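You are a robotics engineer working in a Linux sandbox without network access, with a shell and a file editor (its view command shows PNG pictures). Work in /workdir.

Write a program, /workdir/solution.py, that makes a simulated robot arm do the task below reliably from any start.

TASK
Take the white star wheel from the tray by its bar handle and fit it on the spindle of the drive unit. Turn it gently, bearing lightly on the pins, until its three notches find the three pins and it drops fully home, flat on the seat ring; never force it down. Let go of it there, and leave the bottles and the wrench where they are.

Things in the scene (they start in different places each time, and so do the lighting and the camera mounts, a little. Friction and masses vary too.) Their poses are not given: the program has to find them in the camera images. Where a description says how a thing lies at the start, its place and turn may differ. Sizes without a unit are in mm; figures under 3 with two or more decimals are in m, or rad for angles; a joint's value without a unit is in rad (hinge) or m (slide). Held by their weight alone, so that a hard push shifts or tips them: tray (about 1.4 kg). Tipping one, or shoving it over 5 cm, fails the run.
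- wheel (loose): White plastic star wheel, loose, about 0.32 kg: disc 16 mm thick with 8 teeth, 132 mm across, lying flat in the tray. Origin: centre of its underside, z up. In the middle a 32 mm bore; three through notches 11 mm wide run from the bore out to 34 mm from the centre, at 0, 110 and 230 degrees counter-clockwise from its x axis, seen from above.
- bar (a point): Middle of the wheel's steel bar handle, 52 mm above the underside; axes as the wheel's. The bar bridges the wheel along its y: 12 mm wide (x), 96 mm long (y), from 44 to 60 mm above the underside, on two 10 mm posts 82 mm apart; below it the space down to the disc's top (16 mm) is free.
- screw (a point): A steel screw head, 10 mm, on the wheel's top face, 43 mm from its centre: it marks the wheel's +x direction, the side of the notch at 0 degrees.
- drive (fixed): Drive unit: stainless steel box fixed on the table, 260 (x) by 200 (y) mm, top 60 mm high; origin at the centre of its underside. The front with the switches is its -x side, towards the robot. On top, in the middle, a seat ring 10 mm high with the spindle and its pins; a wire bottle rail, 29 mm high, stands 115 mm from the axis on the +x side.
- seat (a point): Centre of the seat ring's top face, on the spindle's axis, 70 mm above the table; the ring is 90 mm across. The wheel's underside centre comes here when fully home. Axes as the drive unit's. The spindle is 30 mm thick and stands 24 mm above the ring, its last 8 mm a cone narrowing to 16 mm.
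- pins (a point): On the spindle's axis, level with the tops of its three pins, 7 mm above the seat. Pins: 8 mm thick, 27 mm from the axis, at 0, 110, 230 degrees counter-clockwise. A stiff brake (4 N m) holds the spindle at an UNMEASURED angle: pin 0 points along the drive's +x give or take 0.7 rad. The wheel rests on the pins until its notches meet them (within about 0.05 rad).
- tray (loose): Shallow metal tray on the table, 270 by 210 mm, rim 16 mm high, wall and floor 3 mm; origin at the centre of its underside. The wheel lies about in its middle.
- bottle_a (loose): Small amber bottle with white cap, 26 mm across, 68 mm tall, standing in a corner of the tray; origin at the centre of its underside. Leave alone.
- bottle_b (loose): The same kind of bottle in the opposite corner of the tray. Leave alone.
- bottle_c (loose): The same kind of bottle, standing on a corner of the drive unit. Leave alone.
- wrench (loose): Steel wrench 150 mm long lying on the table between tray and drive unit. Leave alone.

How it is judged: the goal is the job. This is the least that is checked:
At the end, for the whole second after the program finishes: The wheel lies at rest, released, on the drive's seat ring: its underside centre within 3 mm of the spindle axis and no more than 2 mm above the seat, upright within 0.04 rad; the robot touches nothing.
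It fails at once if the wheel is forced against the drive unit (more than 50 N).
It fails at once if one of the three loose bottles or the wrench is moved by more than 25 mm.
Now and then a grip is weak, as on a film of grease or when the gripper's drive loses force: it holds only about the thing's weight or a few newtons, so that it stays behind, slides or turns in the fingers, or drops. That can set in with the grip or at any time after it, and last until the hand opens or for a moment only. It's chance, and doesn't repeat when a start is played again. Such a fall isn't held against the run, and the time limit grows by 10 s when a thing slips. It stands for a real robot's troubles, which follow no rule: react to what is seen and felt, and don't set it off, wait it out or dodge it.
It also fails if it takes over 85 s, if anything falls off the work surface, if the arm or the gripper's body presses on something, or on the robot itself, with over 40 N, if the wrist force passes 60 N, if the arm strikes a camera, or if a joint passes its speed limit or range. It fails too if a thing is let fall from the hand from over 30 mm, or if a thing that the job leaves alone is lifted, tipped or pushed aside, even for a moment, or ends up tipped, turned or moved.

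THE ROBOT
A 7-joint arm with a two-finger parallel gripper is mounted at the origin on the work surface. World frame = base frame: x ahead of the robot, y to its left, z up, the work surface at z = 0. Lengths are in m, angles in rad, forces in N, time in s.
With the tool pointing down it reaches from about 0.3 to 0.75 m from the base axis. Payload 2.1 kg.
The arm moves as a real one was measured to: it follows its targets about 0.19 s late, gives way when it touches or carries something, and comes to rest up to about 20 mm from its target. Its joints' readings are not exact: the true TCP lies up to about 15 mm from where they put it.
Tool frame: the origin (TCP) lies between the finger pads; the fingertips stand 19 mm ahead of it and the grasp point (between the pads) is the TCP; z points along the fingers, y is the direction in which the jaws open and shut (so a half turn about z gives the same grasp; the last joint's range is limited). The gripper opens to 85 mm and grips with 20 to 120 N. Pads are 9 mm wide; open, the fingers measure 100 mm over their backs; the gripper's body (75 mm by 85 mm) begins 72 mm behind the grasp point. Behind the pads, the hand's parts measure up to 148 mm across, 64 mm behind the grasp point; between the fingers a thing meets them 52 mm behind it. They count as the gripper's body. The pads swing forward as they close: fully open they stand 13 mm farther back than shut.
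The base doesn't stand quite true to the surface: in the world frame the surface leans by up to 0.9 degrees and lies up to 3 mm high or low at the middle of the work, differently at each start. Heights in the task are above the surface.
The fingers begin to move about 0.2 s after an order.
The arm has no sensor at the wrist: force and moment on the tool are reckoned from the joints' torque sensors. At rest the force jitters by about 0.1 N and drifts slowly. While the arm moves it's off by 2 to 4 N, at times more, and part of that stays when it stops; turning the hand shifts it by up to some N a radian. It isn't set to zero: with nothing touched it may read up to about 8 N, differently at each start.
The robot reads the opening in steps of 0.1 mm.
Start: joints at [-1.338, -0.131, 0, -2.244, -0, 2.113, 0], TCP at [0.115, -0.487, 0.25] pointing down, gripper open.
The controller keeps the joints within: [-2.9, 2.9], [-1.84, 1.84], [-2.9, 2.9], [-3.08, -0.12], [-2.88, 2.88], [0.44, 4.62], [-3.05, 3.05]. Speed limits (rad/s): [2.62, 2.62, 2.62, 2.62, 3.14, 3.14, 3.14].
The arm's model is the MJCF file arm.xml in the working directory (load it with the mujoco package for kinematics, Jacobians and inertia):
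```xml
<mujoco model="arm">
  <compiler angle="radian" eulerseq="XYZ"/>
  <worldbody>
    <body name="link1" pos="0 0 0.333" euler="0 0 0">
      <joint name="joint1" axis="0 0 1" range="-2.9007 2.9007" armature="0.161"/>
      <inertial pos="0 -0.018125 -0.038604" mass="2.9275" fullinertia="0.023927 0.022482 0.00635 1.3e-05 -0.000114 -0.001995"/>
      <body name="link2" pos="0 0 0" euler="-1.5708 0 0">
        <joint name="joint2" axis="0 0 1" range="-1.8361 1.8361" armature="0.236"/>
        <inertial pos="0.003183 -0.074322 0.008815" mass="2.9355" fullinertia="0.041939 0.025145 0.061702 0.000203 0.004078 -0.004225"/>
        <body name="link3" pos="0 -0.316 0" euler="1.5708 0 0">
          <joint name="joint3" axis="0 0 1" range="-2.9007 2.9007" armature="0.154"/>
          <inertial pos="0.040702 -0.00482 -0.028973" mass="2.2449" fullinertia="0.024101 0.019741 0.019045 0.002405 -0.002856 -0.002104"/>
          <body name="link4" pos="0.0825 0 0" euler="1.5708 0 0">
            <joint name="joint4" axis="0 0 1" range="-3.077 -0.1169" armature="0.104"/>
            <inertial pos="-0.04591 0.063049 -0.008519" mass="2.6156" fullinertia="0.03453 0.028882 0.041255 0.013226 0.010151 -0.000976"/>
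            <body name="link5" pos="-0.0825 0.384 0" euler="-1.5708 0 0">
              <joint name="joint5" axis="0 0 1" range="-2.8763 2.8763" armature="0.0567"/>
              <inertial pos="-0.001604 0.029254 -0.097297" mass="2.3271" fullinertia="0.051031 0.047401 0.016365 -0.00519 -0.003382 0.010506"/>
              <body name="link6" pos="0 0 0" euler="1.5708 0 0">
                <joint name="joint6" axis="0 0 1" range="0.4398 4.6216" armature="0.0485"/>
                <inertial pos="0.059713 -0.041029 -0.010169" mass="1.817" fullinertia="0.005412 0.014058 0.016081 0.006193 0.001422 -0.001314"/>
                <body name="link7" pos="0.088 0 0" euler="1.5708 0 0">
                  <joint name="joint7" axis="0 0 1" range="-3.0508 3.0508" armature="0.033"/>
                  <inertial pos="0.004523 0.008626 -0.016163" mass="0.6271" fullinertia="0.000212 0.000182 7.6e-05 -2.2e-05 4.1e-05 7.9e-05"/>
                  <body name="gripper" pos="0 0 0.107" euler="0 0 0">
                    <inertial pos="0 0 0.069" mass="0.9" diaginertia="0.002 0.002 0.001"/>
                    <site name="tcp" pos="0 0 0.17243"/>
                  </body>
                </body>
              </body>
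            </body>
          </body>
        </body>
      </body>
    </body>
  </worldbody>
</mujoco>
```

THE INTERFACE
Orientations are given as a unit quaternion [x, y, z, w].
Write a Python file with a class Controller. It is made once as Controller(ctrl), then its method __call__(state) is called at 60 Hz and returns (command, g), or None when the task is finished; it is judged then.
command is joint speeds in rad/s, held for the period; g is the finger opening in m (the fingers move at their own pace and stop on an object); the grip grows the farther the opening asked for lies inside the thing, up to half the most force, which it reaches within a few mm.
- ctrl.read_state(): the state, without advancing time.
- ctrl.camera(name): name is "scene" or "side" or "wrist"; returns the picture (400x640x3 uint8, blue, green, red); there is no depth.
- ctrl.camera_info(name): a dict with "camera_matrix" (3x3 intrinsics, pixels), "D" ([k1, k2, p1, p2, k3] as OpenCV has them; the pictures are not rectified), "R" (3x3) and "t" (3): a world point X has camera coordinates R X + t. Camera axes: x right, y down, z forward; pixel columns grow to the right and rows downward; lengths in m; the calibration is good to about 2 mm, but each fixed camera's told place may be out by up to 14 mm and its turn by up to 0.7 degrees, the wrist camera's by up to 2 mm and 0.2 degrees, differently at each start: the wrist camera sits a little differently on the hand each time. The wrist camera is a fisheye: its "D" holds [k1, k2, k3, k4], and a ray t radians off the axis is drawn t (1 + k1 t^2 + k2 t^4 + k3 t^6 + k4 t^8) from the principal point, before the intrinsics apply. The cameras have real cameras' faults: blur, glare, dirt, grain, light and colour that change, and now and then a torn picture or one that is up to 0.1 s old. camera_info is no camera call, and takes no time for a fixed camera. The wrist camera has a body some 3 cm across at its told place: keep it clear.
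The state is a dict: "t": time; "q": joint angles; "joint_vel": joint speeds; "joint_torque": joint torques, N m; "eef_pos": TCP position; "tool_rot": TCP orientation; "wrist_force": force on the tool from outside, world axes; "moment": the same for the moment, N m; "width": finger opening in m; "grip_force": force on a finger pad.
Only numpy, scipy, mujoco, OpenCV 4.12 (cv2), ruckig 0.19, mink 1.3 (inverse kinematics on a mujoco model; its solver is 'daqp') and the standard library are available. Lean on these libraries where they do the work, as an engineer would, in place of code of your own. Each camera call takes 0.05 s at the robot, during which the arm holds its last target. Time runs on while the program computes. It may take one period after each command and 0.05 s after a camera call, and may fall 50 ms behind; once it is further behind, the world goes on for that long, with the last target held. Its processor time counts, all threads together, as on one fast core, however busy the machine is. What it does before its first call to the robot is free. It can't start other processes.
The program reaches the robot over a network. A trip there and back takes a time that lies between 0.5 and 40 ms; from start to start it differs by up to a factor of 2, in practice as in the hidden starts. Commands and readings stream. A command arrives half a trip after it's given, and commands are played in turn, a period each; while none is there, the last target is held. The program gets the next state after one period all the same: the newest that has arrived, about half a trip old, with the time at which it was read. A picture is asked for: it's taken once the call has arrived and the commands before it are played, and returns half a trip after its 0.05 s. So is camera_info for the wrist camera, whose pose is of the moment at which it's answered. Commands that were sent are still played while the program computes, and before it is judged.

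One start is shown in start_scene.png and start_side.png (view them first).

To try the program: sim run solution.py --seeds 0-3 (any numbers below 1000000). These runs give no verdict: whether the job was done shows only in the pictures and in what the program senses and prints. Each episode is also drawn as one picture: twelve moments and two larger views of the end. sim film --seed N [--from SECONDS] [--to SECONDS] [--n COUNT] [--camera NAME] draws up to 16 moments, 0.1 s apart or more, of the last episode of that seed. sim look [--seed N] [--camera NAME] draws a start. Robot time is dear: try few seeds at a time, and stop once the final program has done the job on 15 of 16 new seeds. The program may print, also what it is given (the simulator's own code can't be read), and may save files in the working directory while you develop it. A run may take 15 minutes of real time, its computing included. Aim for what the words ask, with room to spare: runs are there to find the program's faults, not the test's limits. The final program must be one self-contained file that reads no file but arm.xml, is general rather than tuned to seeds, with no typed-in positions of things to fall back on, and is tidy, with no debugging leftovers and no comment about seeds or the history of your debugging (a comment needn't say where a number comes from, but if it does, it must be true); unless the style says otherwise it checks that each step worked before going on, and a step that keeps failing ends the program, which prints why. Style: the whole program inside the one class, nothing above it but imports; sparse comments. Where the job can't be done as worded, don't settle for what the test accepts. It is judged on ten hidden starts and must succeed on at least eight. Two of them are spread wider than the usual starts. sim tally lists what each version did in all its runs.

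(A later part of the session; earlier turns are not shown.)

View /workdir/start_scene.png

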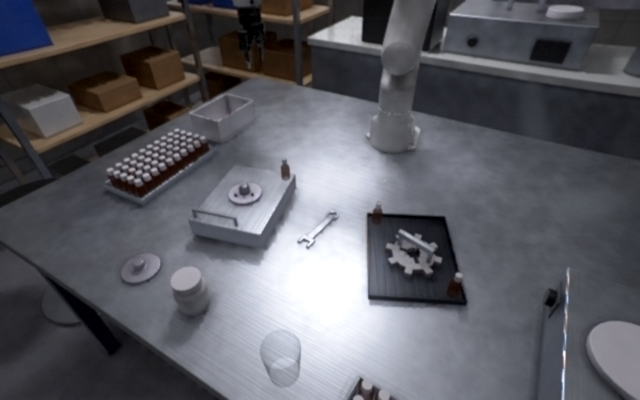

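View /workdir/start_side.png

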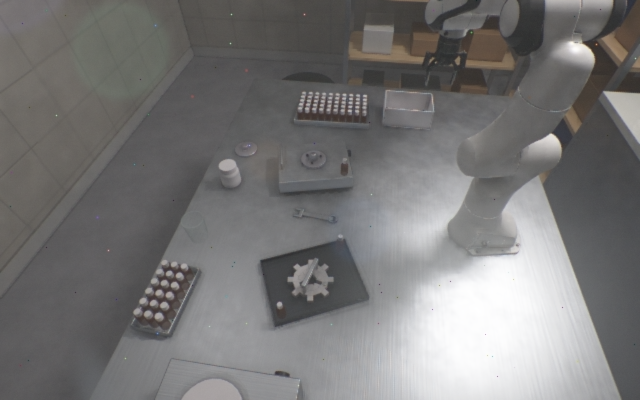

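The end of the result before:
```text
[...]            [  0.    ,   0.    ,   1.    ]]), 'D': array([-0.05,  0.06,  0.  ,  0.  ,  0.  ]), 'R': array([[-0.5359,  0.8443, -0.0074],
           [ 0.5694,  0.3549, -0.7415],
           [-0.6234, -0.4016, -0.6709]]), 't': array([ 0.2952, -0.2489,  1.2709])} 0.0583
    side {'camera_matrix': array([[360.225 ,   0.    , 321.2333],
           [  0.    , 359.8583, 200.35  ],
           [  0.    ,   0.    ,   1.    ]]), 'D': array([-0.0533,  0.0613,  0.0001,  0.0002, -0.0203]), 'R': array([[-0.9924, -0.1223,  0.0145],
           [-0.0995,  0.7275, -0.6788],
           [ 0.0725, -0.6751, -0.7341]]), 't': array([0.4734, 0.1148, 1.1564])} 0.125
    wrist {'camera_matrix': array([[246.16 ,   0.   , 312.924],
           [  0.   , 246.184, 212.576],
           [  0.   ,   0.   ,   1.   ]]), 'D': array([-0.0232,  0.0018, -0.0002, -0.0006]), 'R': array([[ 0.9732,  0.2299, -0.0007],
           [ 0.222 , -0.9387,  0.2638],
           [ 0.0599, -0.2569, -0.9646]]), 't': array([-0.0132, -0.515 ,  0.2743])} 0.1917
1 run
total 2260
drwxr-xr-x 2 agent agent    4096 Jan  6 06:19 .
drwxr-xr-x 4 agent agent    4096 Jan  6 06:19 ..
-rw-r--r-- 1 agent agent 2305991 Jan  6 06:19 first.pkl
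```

```bash
cd /workdir; cat > a.py <<'E'
import pickle,numpy as np,cv2
from scipy.spatial.transform import Rotation as Ro
np.set_printoptions(precision=4,suppress=True)
d=pickle.load(open('data/first.pkl','rb'));st=d['st']
Rt=Ro.from_quat(st['tool_rot']).as_matrix();i=d['wrist'][1]
C=-i['R'].T@i['t'];print(Rt,Rt.T@(C-st['eef_pos']),Rt.T@i['R'].T,sep='\n')
for n in ['scene','side']:
    i=d[n][1];print(-i['R'].T@i['t'])
i=d['scene'][1];C=-i['R'].T@i['t']
for uv,z in [((281,212),.02),((405,233),.07),((205,280),.07),((127,252),0),((282,315),.05),((170,150),.06),((236,105),.05)]:
    r=i['R'].T@np.r_[cv2.undistortPoints(np.array([[uv]],float),i['camera_matrix'],i['D']).ravel(),1]
    print(C+r*(z-C[2])/r[2])
import mujoco
m=mujoco.MjModel.from_xml_path('arm.xml');dd=mujoco.MjData(m);dd.qpos[:]=st['q'];mujoco.mj_forward(m,dd);print(dd.site_xpos,dd.site_xmat.reshape(3,3))
E
python a.py
```

```text
[[ 0.2307 -0.973  -0.0009]
 [-0.973  -0.2307  0.0038]
 [-0.0039 -0.     -1.    ]]
[-0.0762 -0.0131 -0.1519]
[[ 0.0008  0.9635  0.2676]
 [-1.      0.0006  0.0009]
 [ 0.0007 -0.2676  0.9635]]
[1.0922 0.3495 0.6702]
[0.3974 0.7551 0.92  ]
[ 0.5829 -0.0994  0.02  ]
[0.5275 0.2168 0.07  ]
[ 0.863  -0.0765  0.07  ]
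[ 0.8808 -0.3492  0.    ]
[0.8335 0.0945 0.05  ]
[ 0.5767 -0.5266  0.06  ]
[ 0.2373 -0.5671  0.05  ]
[[ 0.1153 -0.4865  0.2482]] [[ 0.2307 -0.973  -0.0009]
 [-0.973  -0.2307  0.0038]
 [-0.0039 -0.     -1.    ]]
```

```bash
cd /workdir; cat > p1.py <<'E'
import numpy as np, cv2, pickle, mujoco
from scipy.spatial.transform import Rotation as Ro
class Controller:
    def __init__(s,ctrl):
        s.c=ctrl; s.m=mujoco.MjModel.from_xml_path('arm.xml'); s.d=mujoco.MjData(s.m)
        s.gen=None; s.log=[]; s.pics=[]; s.g=0.085
    def fk(s,q):
        s.d.qpos[:]=q; mujoco.mj_kinematics(s.m,s.d); mujoco.mj_comPos(s.m,s.d)
        J=np.zeros((6,7)); mujoco.mj_jacSite(s.m,s.d,J[:3],J[3:],0)
        return s.d.site_xpos[0].copy(), s.d.site_xmat[0].reshape(3,3).copy(),J
    def ik(s,p,R,q):
        q=q.copy()
        for i in range(3):
            a,B,J=s.fk(q); e=np.r_[p-a,Ro.from_matrix(R@B.T).as_rotvec()]
            J=np.vstack([J,np.eye(7)[2]]); q+=np.linalg.solve(J,np.r_[e,-q[2]])
        return q
    def rot(s,y): return Ro.from_euler('z',y).as_matrix()@np.diag([1,-1,-1.])
    def move(s,p,y,T):
        p=np.array(p);p0,y0=s.p.copy(),s.y;n=int(T*60)
        for i in range(1,n+1):
            u=i/n;u=u**3*(10-15*u+6*u*u)
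            s.p=p0+(p-p0)*u;s.y=y0+(y-y0)*u
            yield
    def wait(s,T):
        for i in range(int(T*60)): yield
    def snap(s,tag):
        yield from s.wait(.8)
        im=s.c.camera('wrist');i=s.c.camera_info('wrist');st=s.c.read_state()
        s.pics.append((tag,im,i,st,s.p.copy(),s.y))
    def main(s):
        yield from s.move([.45,0.05,.33],0,2.5); yield from s.snap('over')
        W=np.array([.583,-.099,0]);D=np.array([.5275,.217,0])
        for z,y in [(.2,0),(.13,0),(.13,1.5),(.13,-1.5)]:
            yield from s.move(W+[0,0,z],y,2.5 if y<0 else 1.6); yield from s.snap('wheel')
        yield from s.move(W+[0,0,.22],-1.5,1)
        for z,y,T in [(.22,-1.5,2),(.16,-1.5,1),(.16,0,1.6),(.16,1.5,1.6)]:
            yield from s.move(D+[0,0,z],y,T); yield from s.snap('drive')
        for dp in ([.03,0,0],[-.03,0,0],[0,.03,0],[0,-.03,0],[0,0,.03],[0,0,-.03]):
            yield from s.move(s.p+dp,s.y,2)
        yield from s.snap('drive')
        s.g=0.012; yield from s.snap('drive'); yield from s.snap('drive')
        pickle.dump((s.log,s.pics),open('data/p1.pkl','wb'))
    def __call__(s,st):
        if s.gen is None:
            s.q=st['q'].copy(); s.p,R,_=s.fk(s.q); s.y=np.arctan2(R[1,0],R[0,0]); s.gen=s.main()
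        try: next(s.gen)
        except StopIteration: return None
        q=s.ik(s.p,s.rot(s.y),s.q); v=np.clip((q-s.q)*60,-2,2); s.q=s.q+v/60
        s.log.append((st,s.q.copy(),s.p.copy(),s.y))
        return v,s.g
E
sim run p1.py --seeds 1; python -c "import matplotlib; print(matplotlib.__version__)"
cat > a.py <<'E'
import pickle,numpy as np,cv2
from scipy.spatial.transform import Rotation as Ro
np.set_printoptions(precision=4,suppress=True,linewidth=160)
log,pics=pickle.load(open('data/p1.pkl','rb'))
for tag,im,i,st,p,y in pics:
    Rt=Ro.from_quat(st['tool_rot']).as_matrix();C=-i['R'].T@i['t']
    print(tag,Rt.T@(C-st['eef_pos']),Ro.from_matrix(Rt.T@i['R'].T).as_rotvec(),st['eef_pos']-p,st['wrist_force'],st['moment'])
ims=[p[1] for p in pics]
cv2.imwrite('m.png',np.vstack([np.hstack(ims[i:i+3]) for i in (0,3,6,9)]))
E
python a.py
```

View /workdir/m.png

```text
seed 1: ran (40.9 s, 0.11 s of it while the program computed)
  peaks (forces smoothed over 0.04 s; joint_speed as a share of its limit): {'wrist_N': 1.18, 'joint_speed': 0.63}
seed 1 drawn, picture: /workdir/pics/film_2_1.png
1 run
over [-0.0762 -0.0131 -0.1519] [-0.2133  0.2119 -1.5596] [ 0.0014  0.0004 -0.0044] [ 0.1494  3.608  -1.145 ] [0.1453 0.1433 0.298 ]
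wheel [-0.0762 -0.0131 -0.1519] [-0.2133  0.2119 -1.5596] [-0.0046  0.0025 -0.0019] [0.7338 3.3537 0.4053] [ 0.099  -0.0284  0.2776]
wheel [-0.0762 -0.0131 -0.1519] [-0.2133  0.2119 -1.5596] [0.0001 0.0017 0.0011] [0.7686 2.9028 0.4078] [ 0.0994 -0.0289  0.2356]
wheel [-0.0762 -0.0131 -0.1519] [-0.2133  0.2119 -1.5596] [-0.0002  0.0018  0.0008] [-2.3498  4.1192  0.0128] [0.043  0.0949 0.3042]
wheel [-0.0762 -0.0131 -0.1519] [-0.2133  0.2119 -1.5596] [0.     0.0014 0.0009] [ 0.583  -1.064  -0.0355] [-0.0249 -0.0776  0.072 ]
drive [-0.0762 -0.0131 -0.1519] [-0.2133  0.2119 -1.5596] [-0.0039 -0.0017 -0.0034] [-0.303  -0.9789 -0.4812] [ 0.0362 -0.0569 -0.0069]
drive [-0.0762 -0.0131 -0.1519] [-0.2133  0.2119 -1.5596] [-0.0015 -0.0006 -0.0015] [ 0.1707 -2.4252 -0.3963] [-0.0199 -0.0812  0.0693]
drive [-0.0762 -0.0131 -0.1519] [-0.2133  0.2119 -1.5596] [-0.0003 -0.0001 -0.0011] [ 1.1509  2.9395 -0.2674] [ 0.1378 -0.0243  0.2563]
drive [-0.0762 -0.0131 -0.1519] [-0.2133  0.212  -1.5596] [-0.0003 -0.0001 -0.0011] [-3.9267  5.0459 -0.153 ] [0.0835 0.1464 0.4531]
drive [-0.0762 -0.0131 -0.1519] [-0.2133  0.2119 -1.5596] [-0.0029  0.0031  0.0017] [-2.9252  3.5871  0.0075] [0.0646 0.1224 0.3473]
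drive [-0.0761 -0.0131 -0.1519] [-0.2133  0.2119 -1.5596] [-0.0029  0.0031  0.0017] [-2.6971  3.7059 -0.2181] [0.0544 0.1091 0.3076]
drive [-0.0762 -0.0131 -0.1519] [-0.2133  0.2119 -1.5596] [-0.0029  0.0031  0.0017] [-2.7228  3.6318 -0.1709] [0.0633 0.1026 0.3205]
Traceback (most recent call last):
  File "<string>", line 1, in <module>
    import matplotlib; print(matplotlib.__version__)
    ^^^^^^^^^^^^^^^^^
ModuleNotFoundError: No module named 'matplotlib'
```

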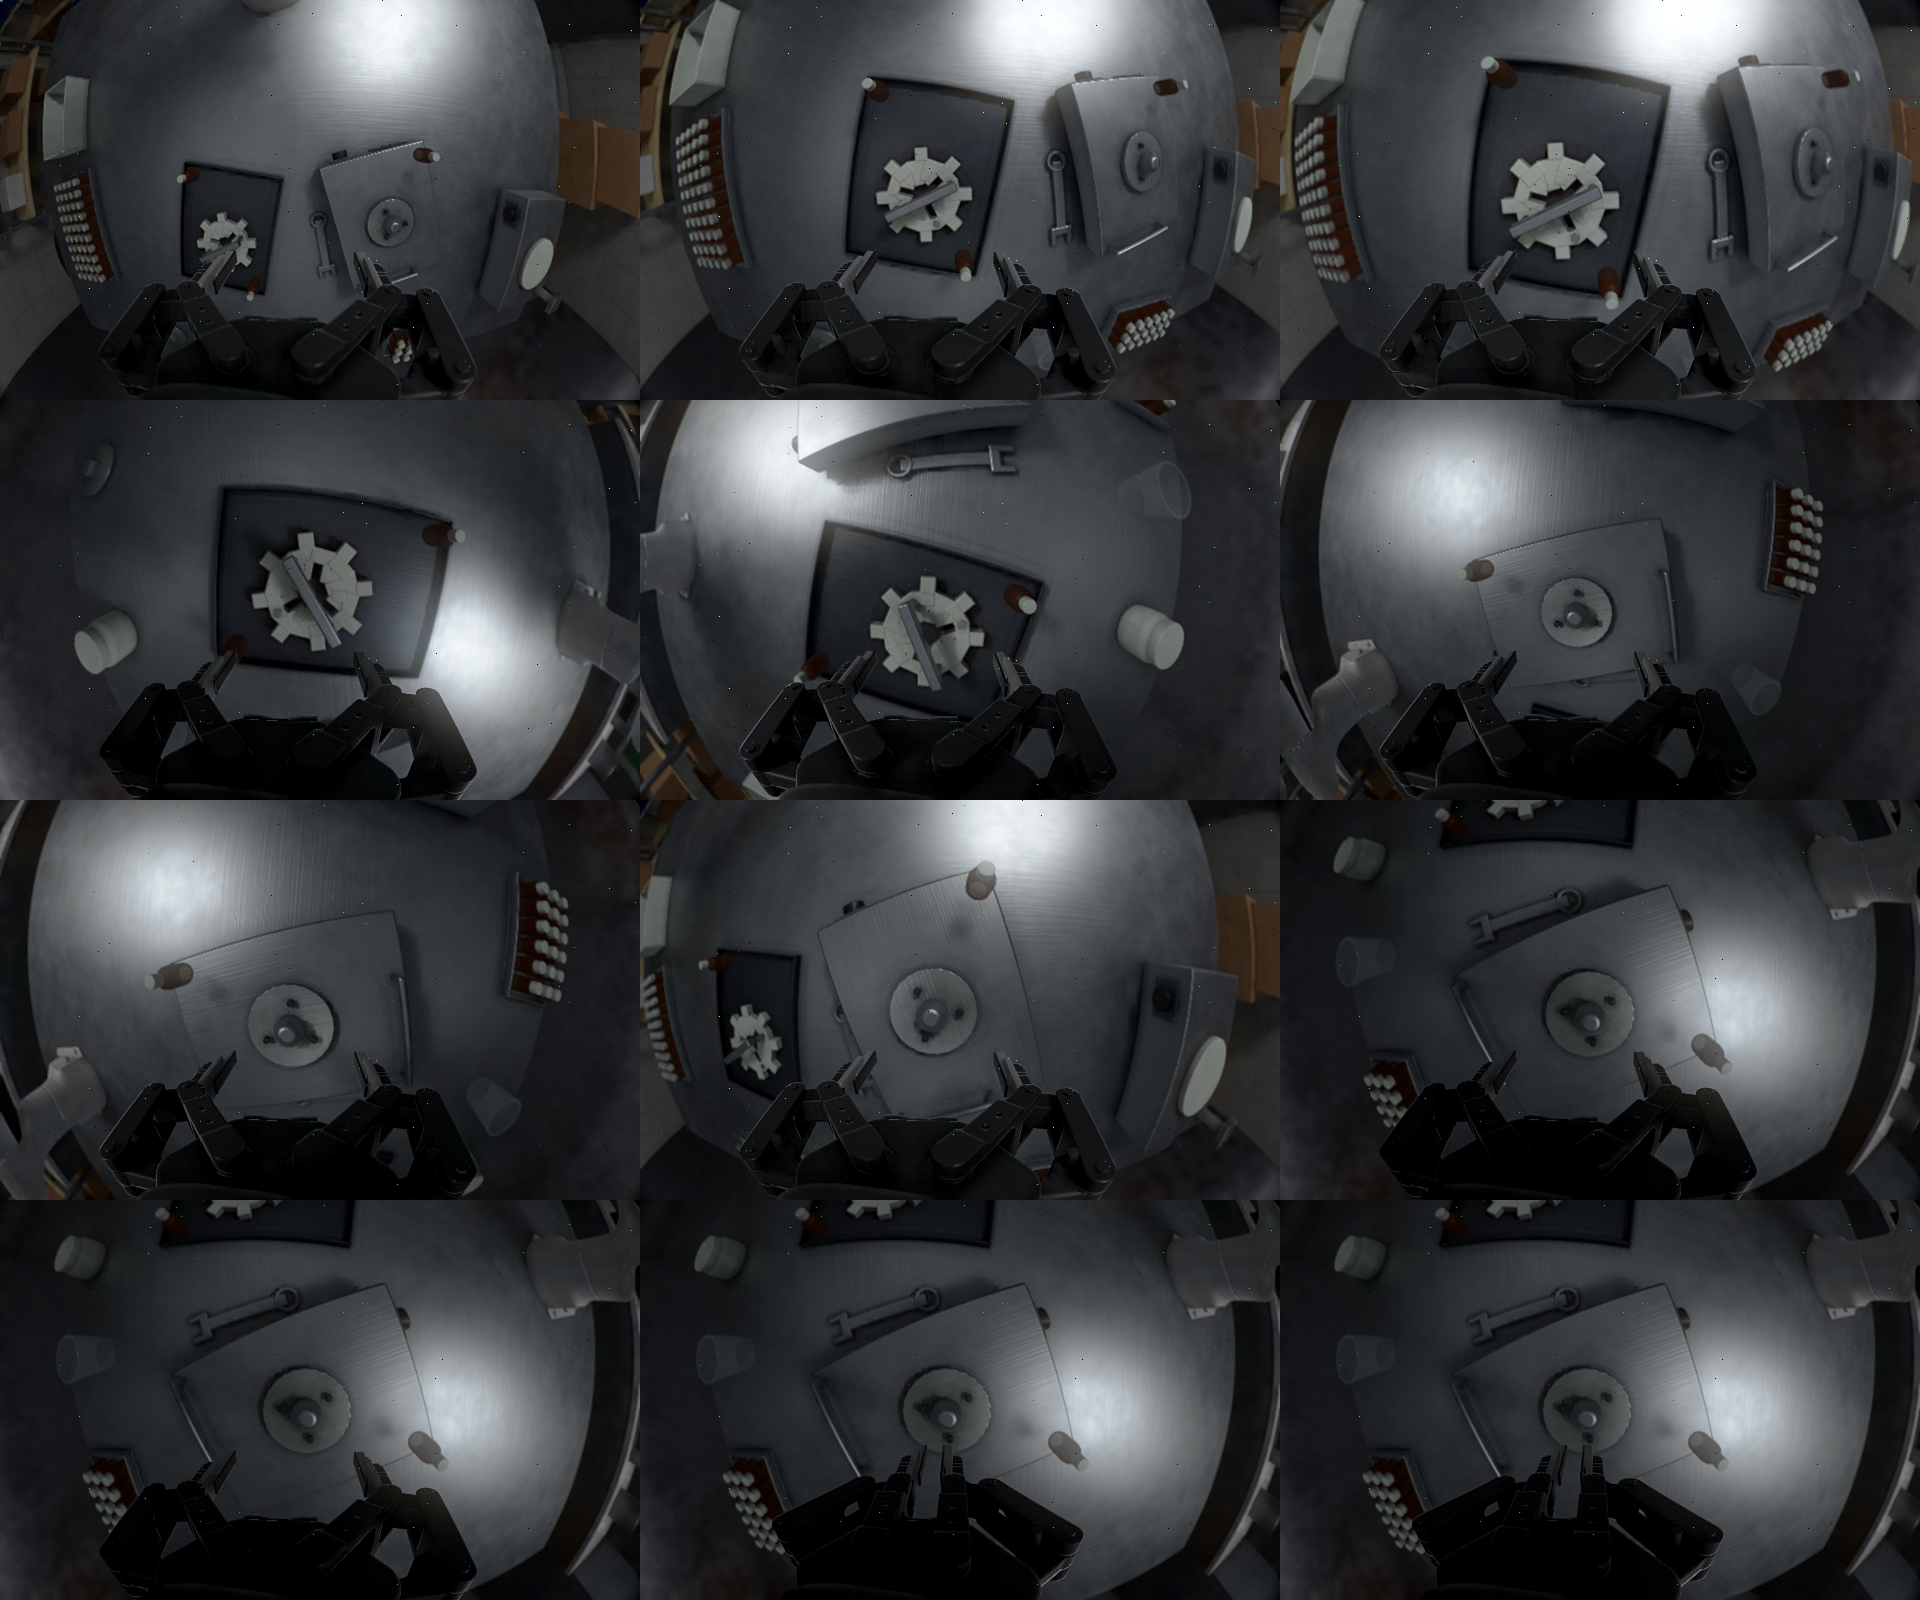

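```bash
cd /workdir; cat > lib.py <<'E'
import numpy as np,cv2
def proj(X,i):
    P=X@i['R'].T+i['t'];r=np.hypot(P[...,0],P[...,1])+1e-12;t=np.arctan2(r,P[...,2]);k=i['D'];t2=t*t
    s=t*(1+t2*(k[0]+t2*(k[1]+t2*(k[2]+t2*k[3]))))/r;K=i['camera_matrix']
    return np.stack([K[0,0]*s*P[...,0]+K[0,2],K[1,1]*s*P[...,1]+K[1,2]],-1)
def top(im,i,c,h,res):
    a=np.arange(-h,h,res);x,y=np.meshgrid(a,-a);X=np.stack([x+c[0],y+c[1],0*x+c[2]],-1)
    return cv2.remap(im,proj(X,i).astype(np.float32),None,cv2.INTER_CUBIC)
def plot(t,ys,fn,H=200,W=1500):
    out=[]
    for name,Y in ys:
        Y=np.array(Y).reshape(len(t),-1);im=np.full((H,W,3),255,np.uint8);lo,hi=np.nanmin(Y),np.nanmax(Y)+1e-9
        fx=lambda x:(x-t[0])/(t[-1]-t[0])*(W-1)
        for s in range(int(t[0])+1,int(t[-1])+1):
            cv2.line(im,(int(fx(s)),0),(int(fx(s)),H),(225,)*3);cv2.putText(im,str(s),(int(fx(s)),H-3),0,.35,(0,0,0))
        if lo<0<hi: y=int(hi/(hi-lo)*(H-1));cv2.line(im,(0,y),(W,y),(150,)*3)
        for j in range(Y.shape[1]):
            cv2.polylines(im,[np.c_[fx(np.array(t)),(hi-Y[:,j])/(hi-lo)*(H-1)].astype(np.int32)],False,[(0,0,255),(0,160,0),(255,0,0),(0,0,0),(200,0,200),(0,170,200),(200,200,0)][j])
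        cv2.putText(im,f'{name} [{lo:.4g},{hi:.4g}]',(5,14),0,.5,(0,0,0));im[-1]=0;out.append(im)
    cv2.imwrite(fn,np.vstack(out))
E
cat > a.py <<'E'
import pickle,numpy as np,cv2
from lib import *
from scipy.spatial.transform import Rotation as Ro
log,pics=pickle.load(open('data/p1.pkl','rb'))
o=[]
for k in [1,2,3,4,6,7,8,9]:
    tag,im,i,st,p,y=pics[k]
    c=(.583,-.099,.019) if tag=='wheel' else (.5275,.217,.07)
    a=top(im,i,c,.09,.0004);o.append(cv2.normalize(a,None,0,255,cv2.NORM_MINMAX))
cv2.imwrite('m.png',np.vstack([np.hstack(o[:4]),np.hstack(o[4:])]))
t=np.array([l[0]['t'] for l in log]);P=np.array([l[0]['eef_pos'] for l in log]);p=np.array([l[2] for l in log])
q=np.array([l[0]['q'] for l in log]);qc=np.array([l[1] for l in log]);F=np.array([l[0]['wrist_force'] for l in log]);M=np.array([l[0]['moment'] for l in log])
pd=np.array([np.interp(t-.19,t,p[:,j]) for j in range(3)]).T
qd=np.array([np.interp(t-.19,t,qc[:,j]) for j in range(7)]).T
plot(t,[('p',P),('err',np.clip(P-pd,-.012,.012)),('qerr',np.clip(q-qd,-.04,.04)),('F',F),('M',M),('w',[l[0]['width'] for l in log])],'m2.png')
E
python a.py
```

View /workdir/m.png

View /workdir/m2.png

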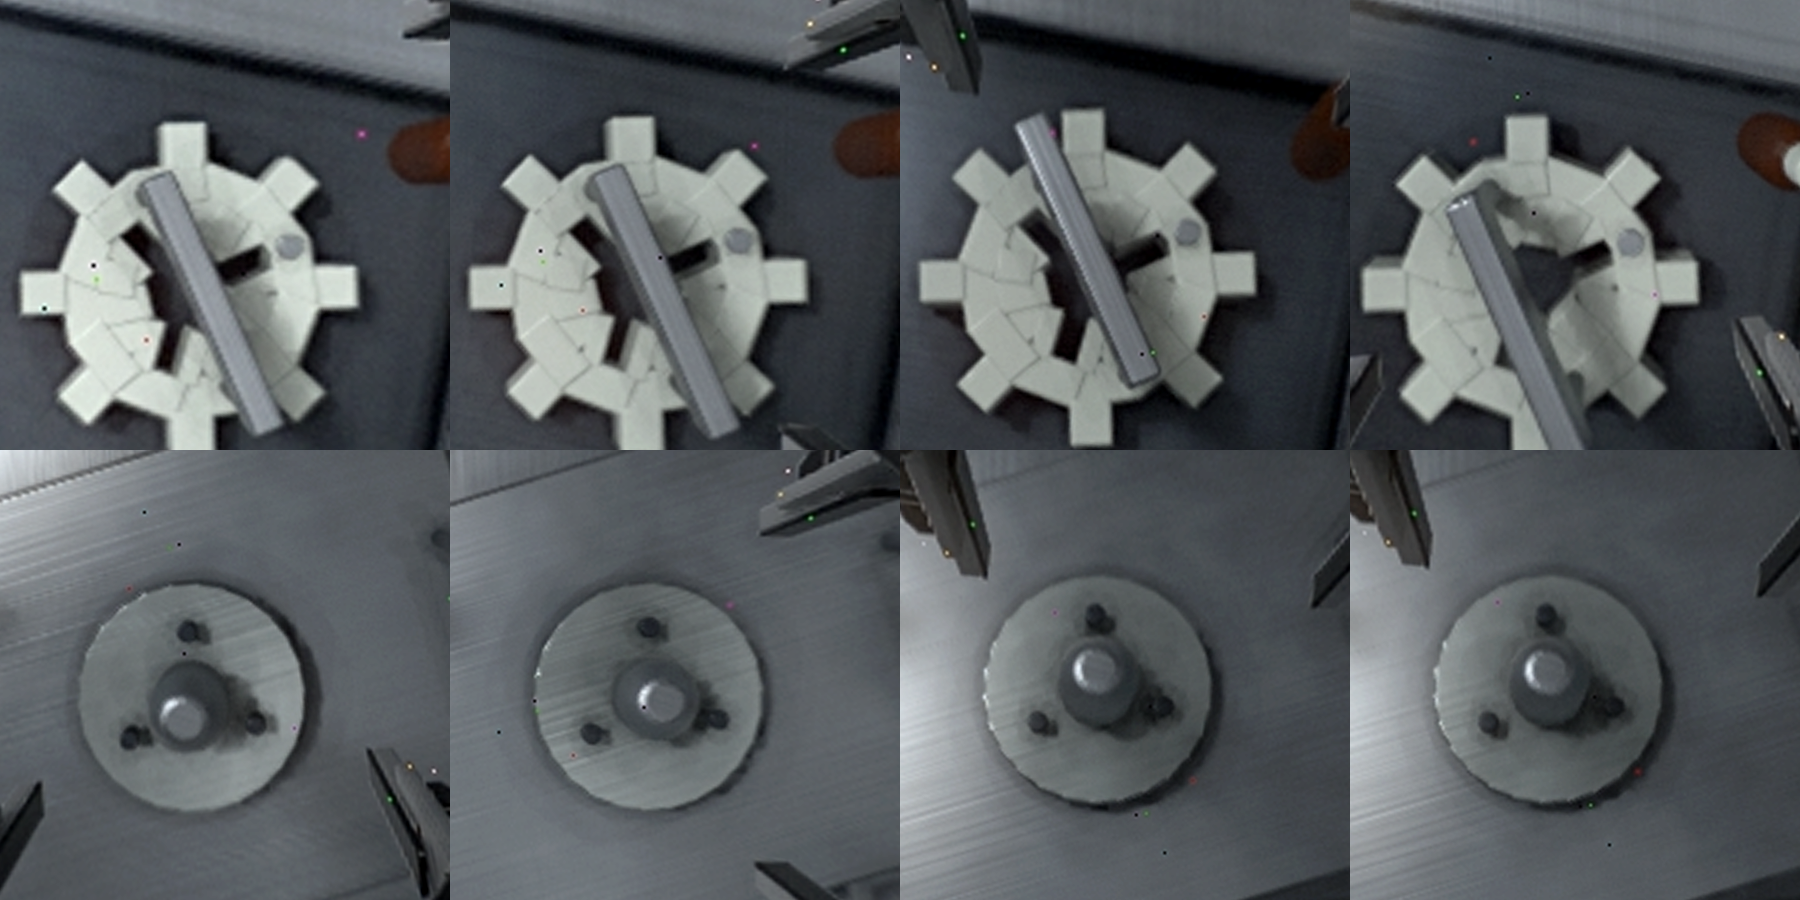

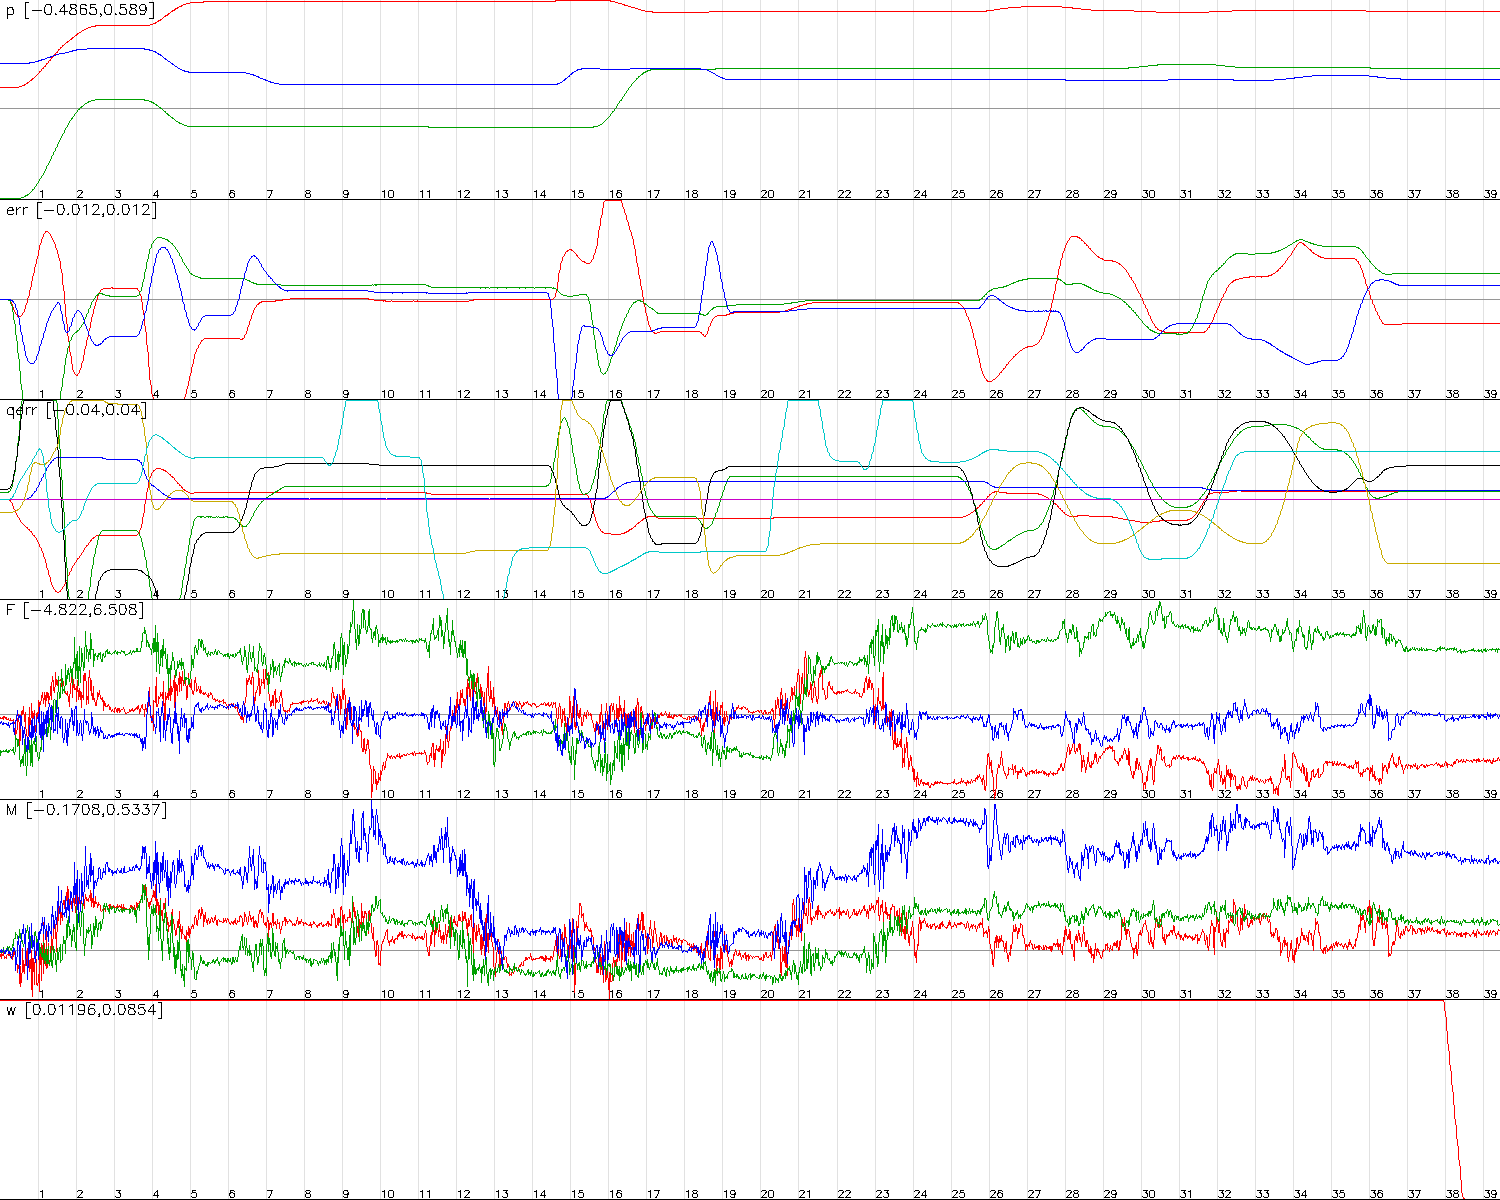

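```bash
cd /workdir; cat > a.py <<'E'
import pickle,numpy as np,cv2,mujoco
from lib import *
from scipy.optimize import least_squares
from scipy.signal import savgol_filter
np.set_printoptions(precision=3,suppress=True,linewidth=160)
log,pics=pickle.load(open('data/p1.pkl','rb'))
t=np.array([l[0]['t'] for l in log]);q=np.array([l[0]['q'] for l in log]);qc=np.array([l[1] for l in log]);v=np.array([l[0]['joint_vel'] for l in log])
print(np.diff(t)[:30])
m=mujoco.MjModel.from_xml_path('arm.xml');d=mujoco.MjData(m)
acc=savgol_filter(v,9,2,deriv=1,delta=1/60,axis=0)
Js=[];Ma=[]
for a,b in zip(q,acc):
    d.qpos[:]=a;mujoco.mj_forward(m,d);J=np.zeros((6,7));mujoco.mj_jac(m,d,J[:3],J[3:],d.xpos[-1],m.nbody-1);Js.append(J)
    r=np.zeros(7);mujoco.mj_mulM(m,d,r,b);Ma.append(r)
Js=np.array(Js);Ma=np.array(Ma)
for kx in (400,750):
  for dl in (0,.02,.04,.06,.08):
    K=np.diag([40,30,50,25,35,25,10.])+Js.transpose(0,2,1)@np.diag([kx]*3+[15]*3)@Js
    D=np.diag([4,6,5,5,3,2,1.])+Js.transpose(0,2,1)@np.diag([37]*3+[2]*3)@Js
    qd=np.array([np.interp(t-dl,t,qc[:,j]) for j in range(7)]).T
    tau=np.einsum('nij,nj->ni',K,qd-q)-np.einsum('nij,nj->ni',D,v)-Ma
    o=[];co=[]
    for j in range(7):
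        k=abs(v[:,j])>.015
        if k.sum()<10: o.append(0);co.append([0,0,0]);continue
        A=np.c_[np.sign(v[k,j]),v[k,j],np.ones(k.sum())];c=np.linalg.lstsq(A,tau[k,j])[0];o.append(np.std(A@c-tau[k,j]));co.append(c)
    print(kx,dl,np.array(o))
    if dl==.04: print(np.array(co).T)
    if kx==400 and dl==.04: plot(t,[(f'{j+1}',np.c_[np.clip(tau[:,j],-4,4),np.tanh(v[:,j]/.02)]) for j in range(7)],'m2.png',H=160)
E
python a.py
```

View /workdir/m2.png

```text
[0.017 0.017 0.017 0.017 0.017 0.017 0.017 0.017 0.017 0.017 0.017 0.017 0.017 0.017 0.017 0.017 0.017 0.017 0.017 0.017 0.017 0.017 0.017 0.017 0.017 0.017
 0.017 0.017 0.017 0.017]
400 0 [1.795 1.179 0.587 0.946 0.    0.304 0.779]
400 0.02 [1.347 0.931 0.421 0.749 0.    0.245 0.594]
400 0.04 [0.931 0.693 0.257 0.554 0.    0.19  0.421]
[[ 1.191  1.488  2.883  1.184  0.     0.826  0.338]
 [ 6.828  3.581 14.665  1.802  0.     1.195  1.391]
 [ 0.054 -0.92   1.311  0.299  0.    -0.166 -0.026]]
400 0.06 [0.55  0.469 0.107 0.364 0.    0.141 0.261]
400 0.08 [0.222 0.278 0.126 0.198 0.    0.107 0.113]
750 0 [4.176 3.022 1.534 2.579 0.    0.934 0.779]
750 0.02 [3.457 2.631 1.319 2.256 0.    0.847 0.594]
750 0.04 [2.785 2.248 1.1   1.931 0.    0.761 0.421]
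[[ 2.789  2.766  9.057  2.301  0.     0.657  0.338]
 [14.985  9.005 29.633  2.596  0.     2.277  1.391]
 [ 0.202 -1.474  5.086  0.552  0.    -0.164 -0.026]]
750 0.06 [2.161 1.875 0.88  1.606 0.    0.675 0.261]
750 0.08 [1.588 1.514 0.668 1.285 0.    0.59  0.113]
```

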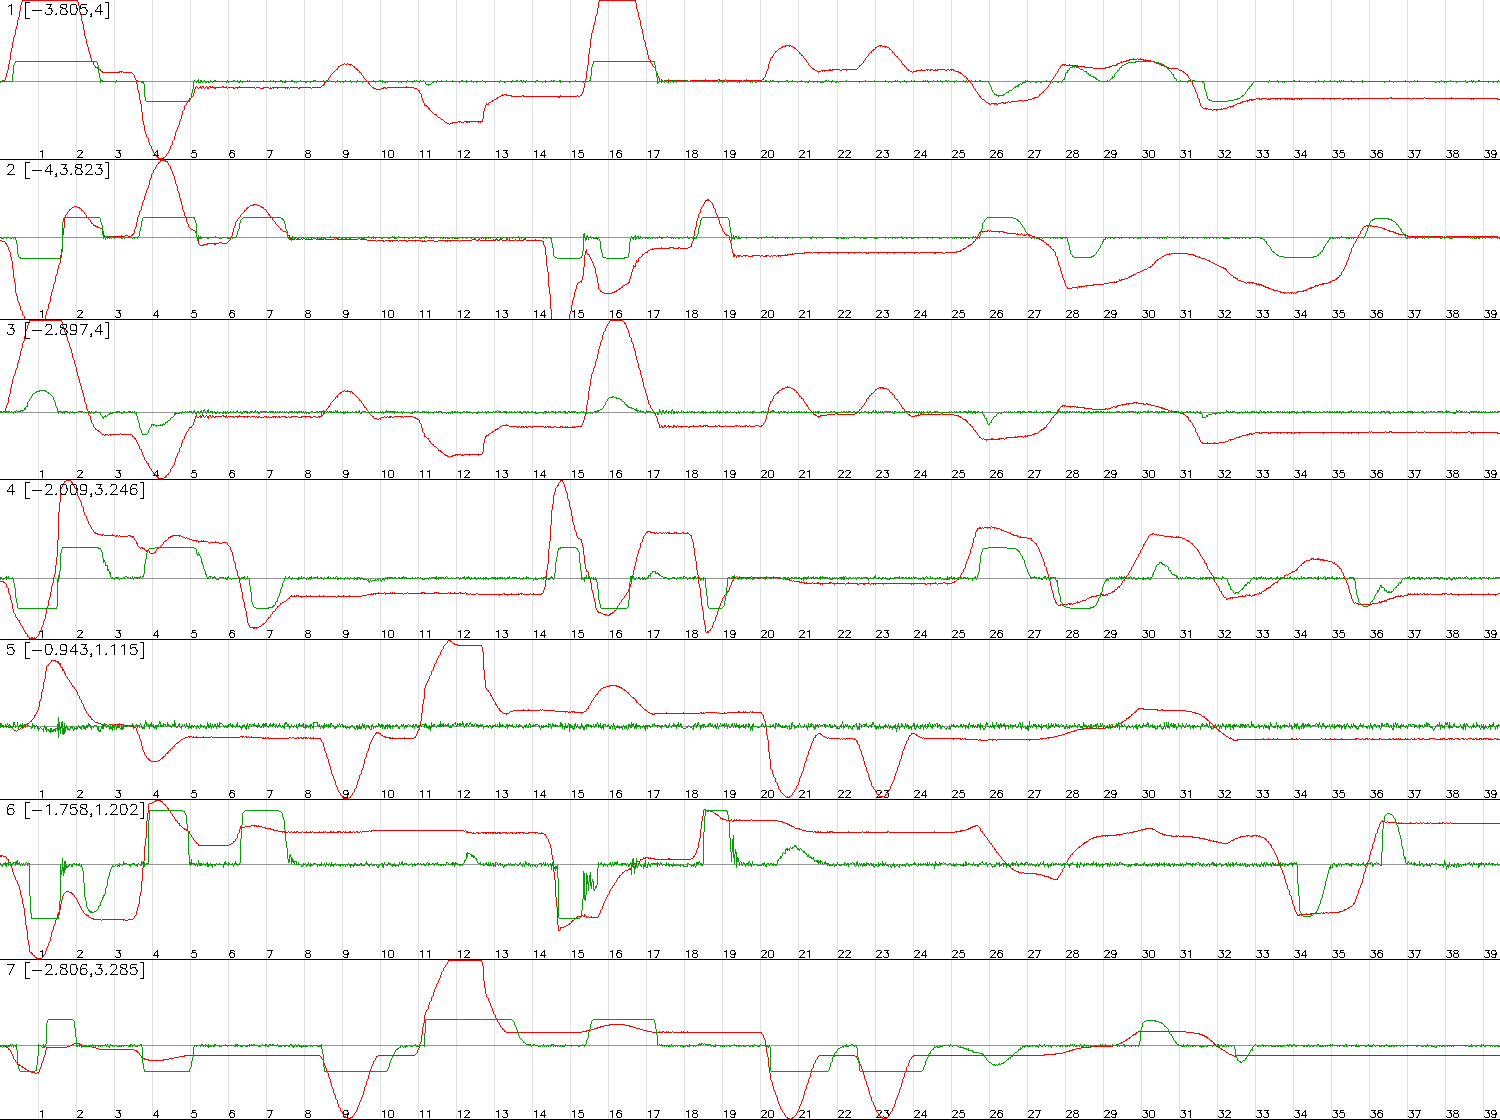

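```bash
cd /workdir; sed -i 's/for kx in (400,750)/for kx in (400,)/; s/for dl in (0,.02,.04,.06,.08)/for dl in (.08,.09,.1,.11)/; s/if dl==.04: print/if 1: print/' a.py; python a.py
cat > sur.py <<'E'
import numpy as np,mujoco,collections,itertools
from scipy.spatial.transform import Rotation as Ro
np.set_printoptions(precision=2,suppress=True,linewidth=160)
m=mujoco.MjModel.from_xml_path('arm.xml');m.opt.gravity[:]=0;m.opt.timestep=1/600;m.opt.noslip_iterations=3
m.dof_solimp[:,:2]=.999
dk=mujoco.MjData(m)
def fk(q):
    dk.qpos[:]=q;mujoco.mj_kinematics(m,dk);mujoco.mj_comPos(m,dk);J=np.zeros((6,7));mujoco.mj_jacSite(m,dk,J[:3],J[3:],0)
    Jf=np.zeros((6,7));mujoco.mj_jacBody(m,dk,Jf[:3],Jf[3:],m.nbody-1)
    return dk.site_xpos[0].copy(),dk.site_xmat[0].reshape(3,3).copy(),J,Jf
def ik(p,y,q):
    R=Ro.from_euler('z',y).as_matrix()@np.diag([1,-1,-1.])
    for i in range(2):
        a,B,J,_=fk(q);q=q+np.linalg.solve(np.vstack([J,np.eye(7)[2]]),np.r_[p-a,Ro.from_matrix(R@B.T).as_rotvec(),-q[2]])
    return q
Kf=lambda J:np.diag([40,30,50,25,35,25,10.])+J.T@np.diag([400]*3+[15]*3)@J
F0=np.array([1.0,1.2,.9,1.0,.8,.7,.33])
q=np.array([0,0,0,-2.,0,2,0]);p=np.array([.6,0,.3,0])
for i in range(10):q=ik(p[:3],0,q)
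Q=[];marks=[]
for g,T,w in [([.55,.2,.15,1],1.6,.7),([.5,-.2,.12,-.5],1.8,.7),([.503,-.198,.09,-.5],.6,.7),([.5,-.2,.055,-.5],1,.5),([.5,-.2,.2,-.5],1.2,.1),([.55,.2,.2,1],1.8,.1),([.55,.2,.16,1],.8,.7),([.552,.198,.16,1],.3,.7),([.552,.198,.13,1],1.5,.2)]:
    p0=p.copy()
    for i in range(int((T+w)*60)):
        u=min(1,(i+1)/60/T);p=p0+(g-p0)*u**3*(10-15*u+6*u*u);q=ik(p[:3],p[3],q);Q.append(q)
    marks.append(len(Q)-1)
def run(ki,rate,e0,ff,fs,dl=6):
    m.dof_frictionloss[:]=F0*fs;d=mujoco.MjData(m);d.qpos[:]=Q[0];buf=collections.deque([Q[0]]*dl);s=np.zeros(7);I=np.zeros(7);out=[];vs=[]
    for n,qr in enumerate(Q):
        qm=d.qpos.copy();K=Kf(fk(qm)[3]);e=Q[max(0,n-12)]-qm;dq=qr-Q[max(0,n-1)]
        slow=1/(1+(np.abs(qr-Q[max(0,n-12)]).max()*5/.25)**2)
        s=np.clip(s+dq/.002+rate*np.clip(e/e0,-1,1)*(abs(d.qvel)<.004)/60,-1,1)
        I+=ki*slow*K@e/60
        buf.append(qr+np.linalg.solve(K,ff*F0*s+I));qd=buf.popleft()
        J=fk(qm)[3];D=np.diag([4,6,5,5,3,2,1.])+J.T@np.diag([37]*3+[2]*3)@J
        for k in range(10):
            d.qfrc_applied[:]=K@(qd-d.qpos)-D@d.qvel+np.array([0,.9,0,-.3,0,.15,0])+J.T@np.array([0,0,-3.*(n>marks[3]+20),0,0,0]);mujoco.mj_step(m,d)
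        if n in marks:
            a,A,_,_=fk(d.qpos);b,B,_,_=fk(qr);out.append([np.linalg.norm(a-b)*1e3,Ro.from_matrix(A@B.T).magnitude()*1e3])
    return np.array(out)
for ki,rate,e0,ff in [(0,0,1,0),(2.5,0,1,0),(2,0,1,.8),(2,2,.003,.8),(2,4,.003,.8),(2,4,.006,.8),(3,4,.006,.8),(2,4,.003,1),(1,4,.003,1),(3,6,.003,.8)]:
    print(ki,rate,e0,ff)
    for fs in (.7,1,1.4):
        o=run(ki,rate,e0,ff,fs);print('   ',o[:,0],o[:,1].max().round())
E
python sur.py
```

```text
[0.017 0.017 0.017 0.017 0.017 0.017 0.017 0.017 0.017 0.017 0.017 0.017 0.017 0.017 0.017 0.017 0.017 0.017 0.017 0.017 0.017 0.017 0.017 0.017 0.017 0.017
 0.017 0.017 0.017 0.017]
400 0.08 [0.222 0.278 0.126 0.198 0.    0.107 0.113]
[[  0.916   1.302   1.462   0.994   0.      0.835   0.422]
 [  2.56    1.542 -10.054   1.171   0.      0.387   0.378]
 [ -0.1    -0.934  -0.119   0.282   0.     -0.175   0.047]]
400 0.09 [0.134 0.215 0.204 0.15  0.    0.099 0.047]
[[  0.848   1.257   1.109   0.946   0.      0.838   0.446]
 [  1.477   1.006 -15.637   0.989   0.      0.175   0.119]
 [ -0.135  -0.937  -0.47    0.28    0.     -0.176   0.065]]
400 0.1 [0.199 0.202 0.289 0.162 0.    0.1   0.029]
[[  0.781   1.211   0.756   0.898   0.      0.84    0.471]
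 [  0.39    0.463 -21.095   0.801   0.     -0.04   -0.141]
 [ -0.169  -0.94   -0.82    0.279   0.     -0.177   0.084]]
400 0.11 [0.323 0.242 0.377 0.223 0.    0.108 0.087]
[[  0.715   1.166   0.405   0.849   0.      0.843   0.497]
 [ -0.705  -0.094 -26.181   0.6     0.     -0.26   -0.403]
 [ -0.2    -0.943  -1.166   0.278   0.     -0.178   0.102]]
0 0 1 0
    [ 2.27  4.76  5.38  2.05  7.52 10.16  9.06  9.61  6.73] 22.0
    [ 0.75  7.15  7.01  2.58  9.19 10.07  7.66  8.58  5.74] 28.0
    [ 2.27  8.18  7.16  3.36 11.39 10.1   9.18 10.15  4.35] 36.0
2.5 0 1 0
    [2.39 2.55 5.13 3.1  1.84 3.83 3.36 1.57 1.34] 13.0
    [2.36 3.64 5.12 4.17 1.58 3.36 5.81 1.53 1.98] 17.0
    [1.83 2.92 5.06 4.57 2.89 4.25 8.94 2.02 3.63] 24.0
2 0 1 0.8
    [2.83 1.13 4.18 3.54 6.49 7.77 4.29 4.79 2.57] 17.0
    [4.59 1.01 6.2  4.03 4.07 6.69 4.31 3.67 4.47] 14.0
    [3.39 3.5  7.34 3.78 2.08 4.7  5.27 6.65 6.55] 14.0
2 2 0.003 0.8
    [1.98 1.3  2.79 3.41 6.48 6.85 2.62 2.63 1.8 ] 12.0
    [3.3  0.38 5.79 2.79 4.02 5.31 4.23 1.34 1.88] 12.0
    [3.39 3.04 6.47 2.59 0.81 3.47 5.24 3.58 5.37] 13.0
2 4 0.003 0.8
    [1.63 2.51 2.77 3.59 6.08 6.78 1.83 0.86 1.49] 11.0
    [1.77 0.51 5.31 3.01 4.19 5.25 3.36 0.41 1.7 ] 9.0
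    [3.28 1.51 5.88 2.7  0.91 3.44 5.17 1.32 2.03] 12.0
2 4 0.006 0.8
    [1.18 1.56 2.56 3.36 6.12 6.24 2.18 1.84 1.41] 11.0
    [2.07 0.76 5.24 3.02 4.17 5.27 3.47 0.42 1.69] 11.0
    [3.3  1.42 6.03 2.94 0.88 3.46 5.07 1.83 2.55] 11.0
3 4 0.006 0.8
    [2.8  2.39 3.42 4.   7.7  7.06 1.84 2.46 3.22] 11.0
    [1.85 3.84 3.79 5.21 6.94 6.6  3.33 2.18 1.43] 14.0
    [2.88 3.86 5.94 4.28 3.71 4.51 4.88 1.   4.78] 15.0
2 4 0.003 1
    [2.26 1.74 2.13 3.38 7.27 7.74 1.15 2.34 2.8 ] 12.0
    [1.86 2.29 3.22 3.35 5.59 6.44 2.97 1.48 1.3 ] 11.0
    [3.02 0.82 5.98 3.2  2.18 4.17 4.53 1.21 1.29] 10.0
1 4 0.003 1
    [1.89 2.23 2.27 3.33 5.88 6.83 2.55 3.37 1.39] 10.0
    [3.42 1.14 2.73 2.27 3.5  5.97 3.92 1.24 0.68] 7.0
    [3.98 3.15 4.58 2.19 1.4  4.61 3.96 1.19 0.89] 9.0
3 6 0.003 0.8
    [4.65 4.4  3.74 3.58 6.75 6.91 2.24 2.69 1.19] 8.0
    [3.45 3.8  4.26 3.51 6.14 6.43 2.51 1.81 0.9 ] 12.0
    [1.59 4.27 5.53 2.13 3.15 4.47 4.38 2.59 1.44] 12.0
```

```bash
cd /workdir; python - <<'E'
s=open('sur.py').read()
s=s[:s.index('def run(')]+'''
F0=np.array([.85,1.2,.9,.9,.8,.8,.42])
Df=lambda J:np.diag([4,6,5,5,3,2,1.])+J.T@np.diag([37]*3+[2]*3)@J
def run(ki,rate,e0,ff,fs,dl=6,w=.001):
    m.dof_frictionloss[:]=F0*fs;d=mujoco.MjData(m);d.qpos[:]=Q[0];buf=collections.deque([Q[0]]*dl);s=np.zeros(7);I=np.zeros(7);out=[];vs=[];ep=np.zeros(7);vp=ep;mx=0
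    for n,qr in enumerate(Q):
        qm=d.qpos.copy();J=fk(qm)[3];K=Kf(J);D=Df(J);mujoco.mj_crb(m,dk);M=np.zeros((7,7))
        for j in range(7): mujoco.mj_mulM(m,dk,M[j],np.eye(7)[j])
        e=Q[max(0,n-6)]-qm;dq=qr-Q[max(0,n-1)];v=dq*60;a=(v-vp)*60;vp=v
        s=np.clip(s+dq/w+rate*np.clip(e/e0,-1,1)*(abs(d.qvel)<.004)/60,-1,1)
        I+=ki*(K@e/60+D@(e-ep));ep=e
        buf.append(qr+np.linalg.solve(K,ff*F0*s+I+D@v+M@a));qd=buf.popleft()
        for k in range(10):
            d.qfrc_applied[:]=K@(qd-d.qpos)-D@d.qvel+np.array([0,.9,0,-.3,0,.15,0])+J.T@np.array([0,0,-3.*(n>marks[3]+20),0,0,0]);mujoco.mj_step(m,d)
        a,A,_,_=fk(d.qpos);b,B,_,_=fk(Q[max(0,n-5)]);mx=max(mx,np.linalg.norm(a-b))
        if n in marks:
            out.append([np.linalg.norm(a-b)*1e3,Ro.from_matrix(A@B.T).magnitude()*1e3])
    return np.array(out),mx
for ki,rate,e0,ff in [(3,0,1,0),(5,0,1,0),(3,0,1,.8),(2,3,.003,.8),(3,3,.003,.8),(4,3,.003,.8),(3,6,.003,.8),(3,3,.003,1),(3,3,.003,.6)]:
    print(ki,rate,e0,ff)
    for fs,dl in ((.7,6),(1,5),(1,8),(1.4,6)):
        o,mx=run(ki,rate,e0,ff,fs,dl);print('   ',o[:,0],o[:,1].max().round(),round(mx*1e3))
'''
open('sur.py','w').write(s)
E
python sur.py
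```

```text
3 0 1 0
    [1.53 1.69 1.28 1.1  1.77 2.75 1.69 0.35 0.27] 5.0 10
    [0.31 1.27 0.74 0.24 2.74 1.85 1.24 1.05 0.38] 5.0 12
    [ 2.66  4.1   4.47  3.63  8.48 10.86  4.17  2.91  2.4 ] 28.0 15
    [1.71 2.57 1.25 1.76 3.96 6.63 2.14 1.39 1.13] 8.0 16
5 0 1 0
    [1.06 3.2  2.68 1.78 2.24 2.12 1.72 1.38 0.25] 8.0 8
    [1.15 4.51 2.59 1.54 3.79 1.96 1.22 1.2  0.39] 9.0 9
    [3.93 2.27 6.91 5.93 4.18 6.34 4.31 1.48 0.67] 19.0 18
    [3.76 6.55 6.6  4.09 2.32 6.66 4.37 1.61 2.5 ] 15.0 15
3 0 1 0.8
    [0.76 0.57 0.63 1.92 1.11 1.66 0.75 0.5  0.24] 7.0 5
    [0.21 0.23 1.02 0.77 2.2  1.58 0.24 0.56 0.4 ] 5.0 5
    [2.65 2.51 3.54 5.08 7.26 7.47 2.28 0.59 2.01] 28.0 11
    [1.42 1.46 1.32 1.2  1.48 2.21 1.69 2.16 0.73] 5.0 9
2 3 0.003 0.8
    [0.9  0.77 0.81 0.86 1.22 1.88 1.04 1.14 0.58] 6.0 5
    [0.26 0.38 0.91 0.26 2.67 1.86 0.44 0.43 0.29] 6.0 5
    [2.84 0.86 2.76 2.94 6.75 8.45 3.   1.16 0.8 ] 34.0 12
    [1.02 1.07 0.98 1.38 1.55 1.9  1.71 1.23 0.24] 7.0 11
3 3 0.003 0.8
    [0.79 0.29 0.47 1.34 1.84 1.47 1.12 0.84 0.23] 4.0 5
    [0.2  0.23 1.02 0.25 2.17 1.67 0.23 0.69 0.31] 5.0 4
    [2.71 2.2  2.85 3.83 8.28 8.08 2.83 0.63 1.46] 28.0 12
    [1.42 1.49 1.34 1.38 1.57 2.27 1.84 0.58 0.2 ] 5.0 9
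4 3 0.003 0.8
    [0.89 0.49 1.17 1.   2.26 1.97 0.34 1.28 0.55] 3.0 5
    [0.35 0.35 1.23 0.49 2.06 1.61 0.17 0.9  0.49] 4.0 4
    [3.16 3.47 4.37 3.35 8.17 7.62 3.04 1.71 1.25] 21.0 12
    [1.42 2.55 3.83 2.46 2.01 2.57 1.96 1.27 0.57] 5.0 9
3 6 0.003 0.8
    [0.68 1.82 2.76 0.51 1.22 1.34 0.81 1.73 0.53] 7.0 4
    [0.19 0.23 0.49 0.03 2.27 1.7  0.23 0.68 0.58] 5.0 4
    [4.06 2.45 2.41 1.83 9.09 6.97 2.68 0.32 0.73] 26.0 13
    [1.42 1.51 1.58 1.75 1.52 2.25 1.72 0.41 0.16] 5.0 8
3 3 0.003 1
    [0.89 1.57 1.5  0.96 2.14 2.04 0.8  1.06 0.57] 4.0 4
    [0.48 0.25 1.48 0.49 1.78 1.75 0.15 1.09 0.46] 5.0 4
    [2.66 2.86 3.01 3.07 8.28 7.39 2.79 2.45 3.32] 28.0 12
    [1.33 1.2  1.57 1.88 1.38 1.66 1.88 0.3  0.19] 5.0 6
3 3 0.003 0.6
    [0.86 0.88 1.22 1.11 1.55 1.47 0.98 0.56 0.26] 4.0 6
    [0.2  0.33 0.88 0.21 2.55 1.36 0.79 0.83 0.46] 5.0 6
    [2.75 3.07 4.29 3.94 8.38 7.79 2.44 0.84 0.51] 27.0 12
    [1.5  1.8  1.36 1.19 2.03 3.17 1.7  0.9  0.47] 6.0 11
```

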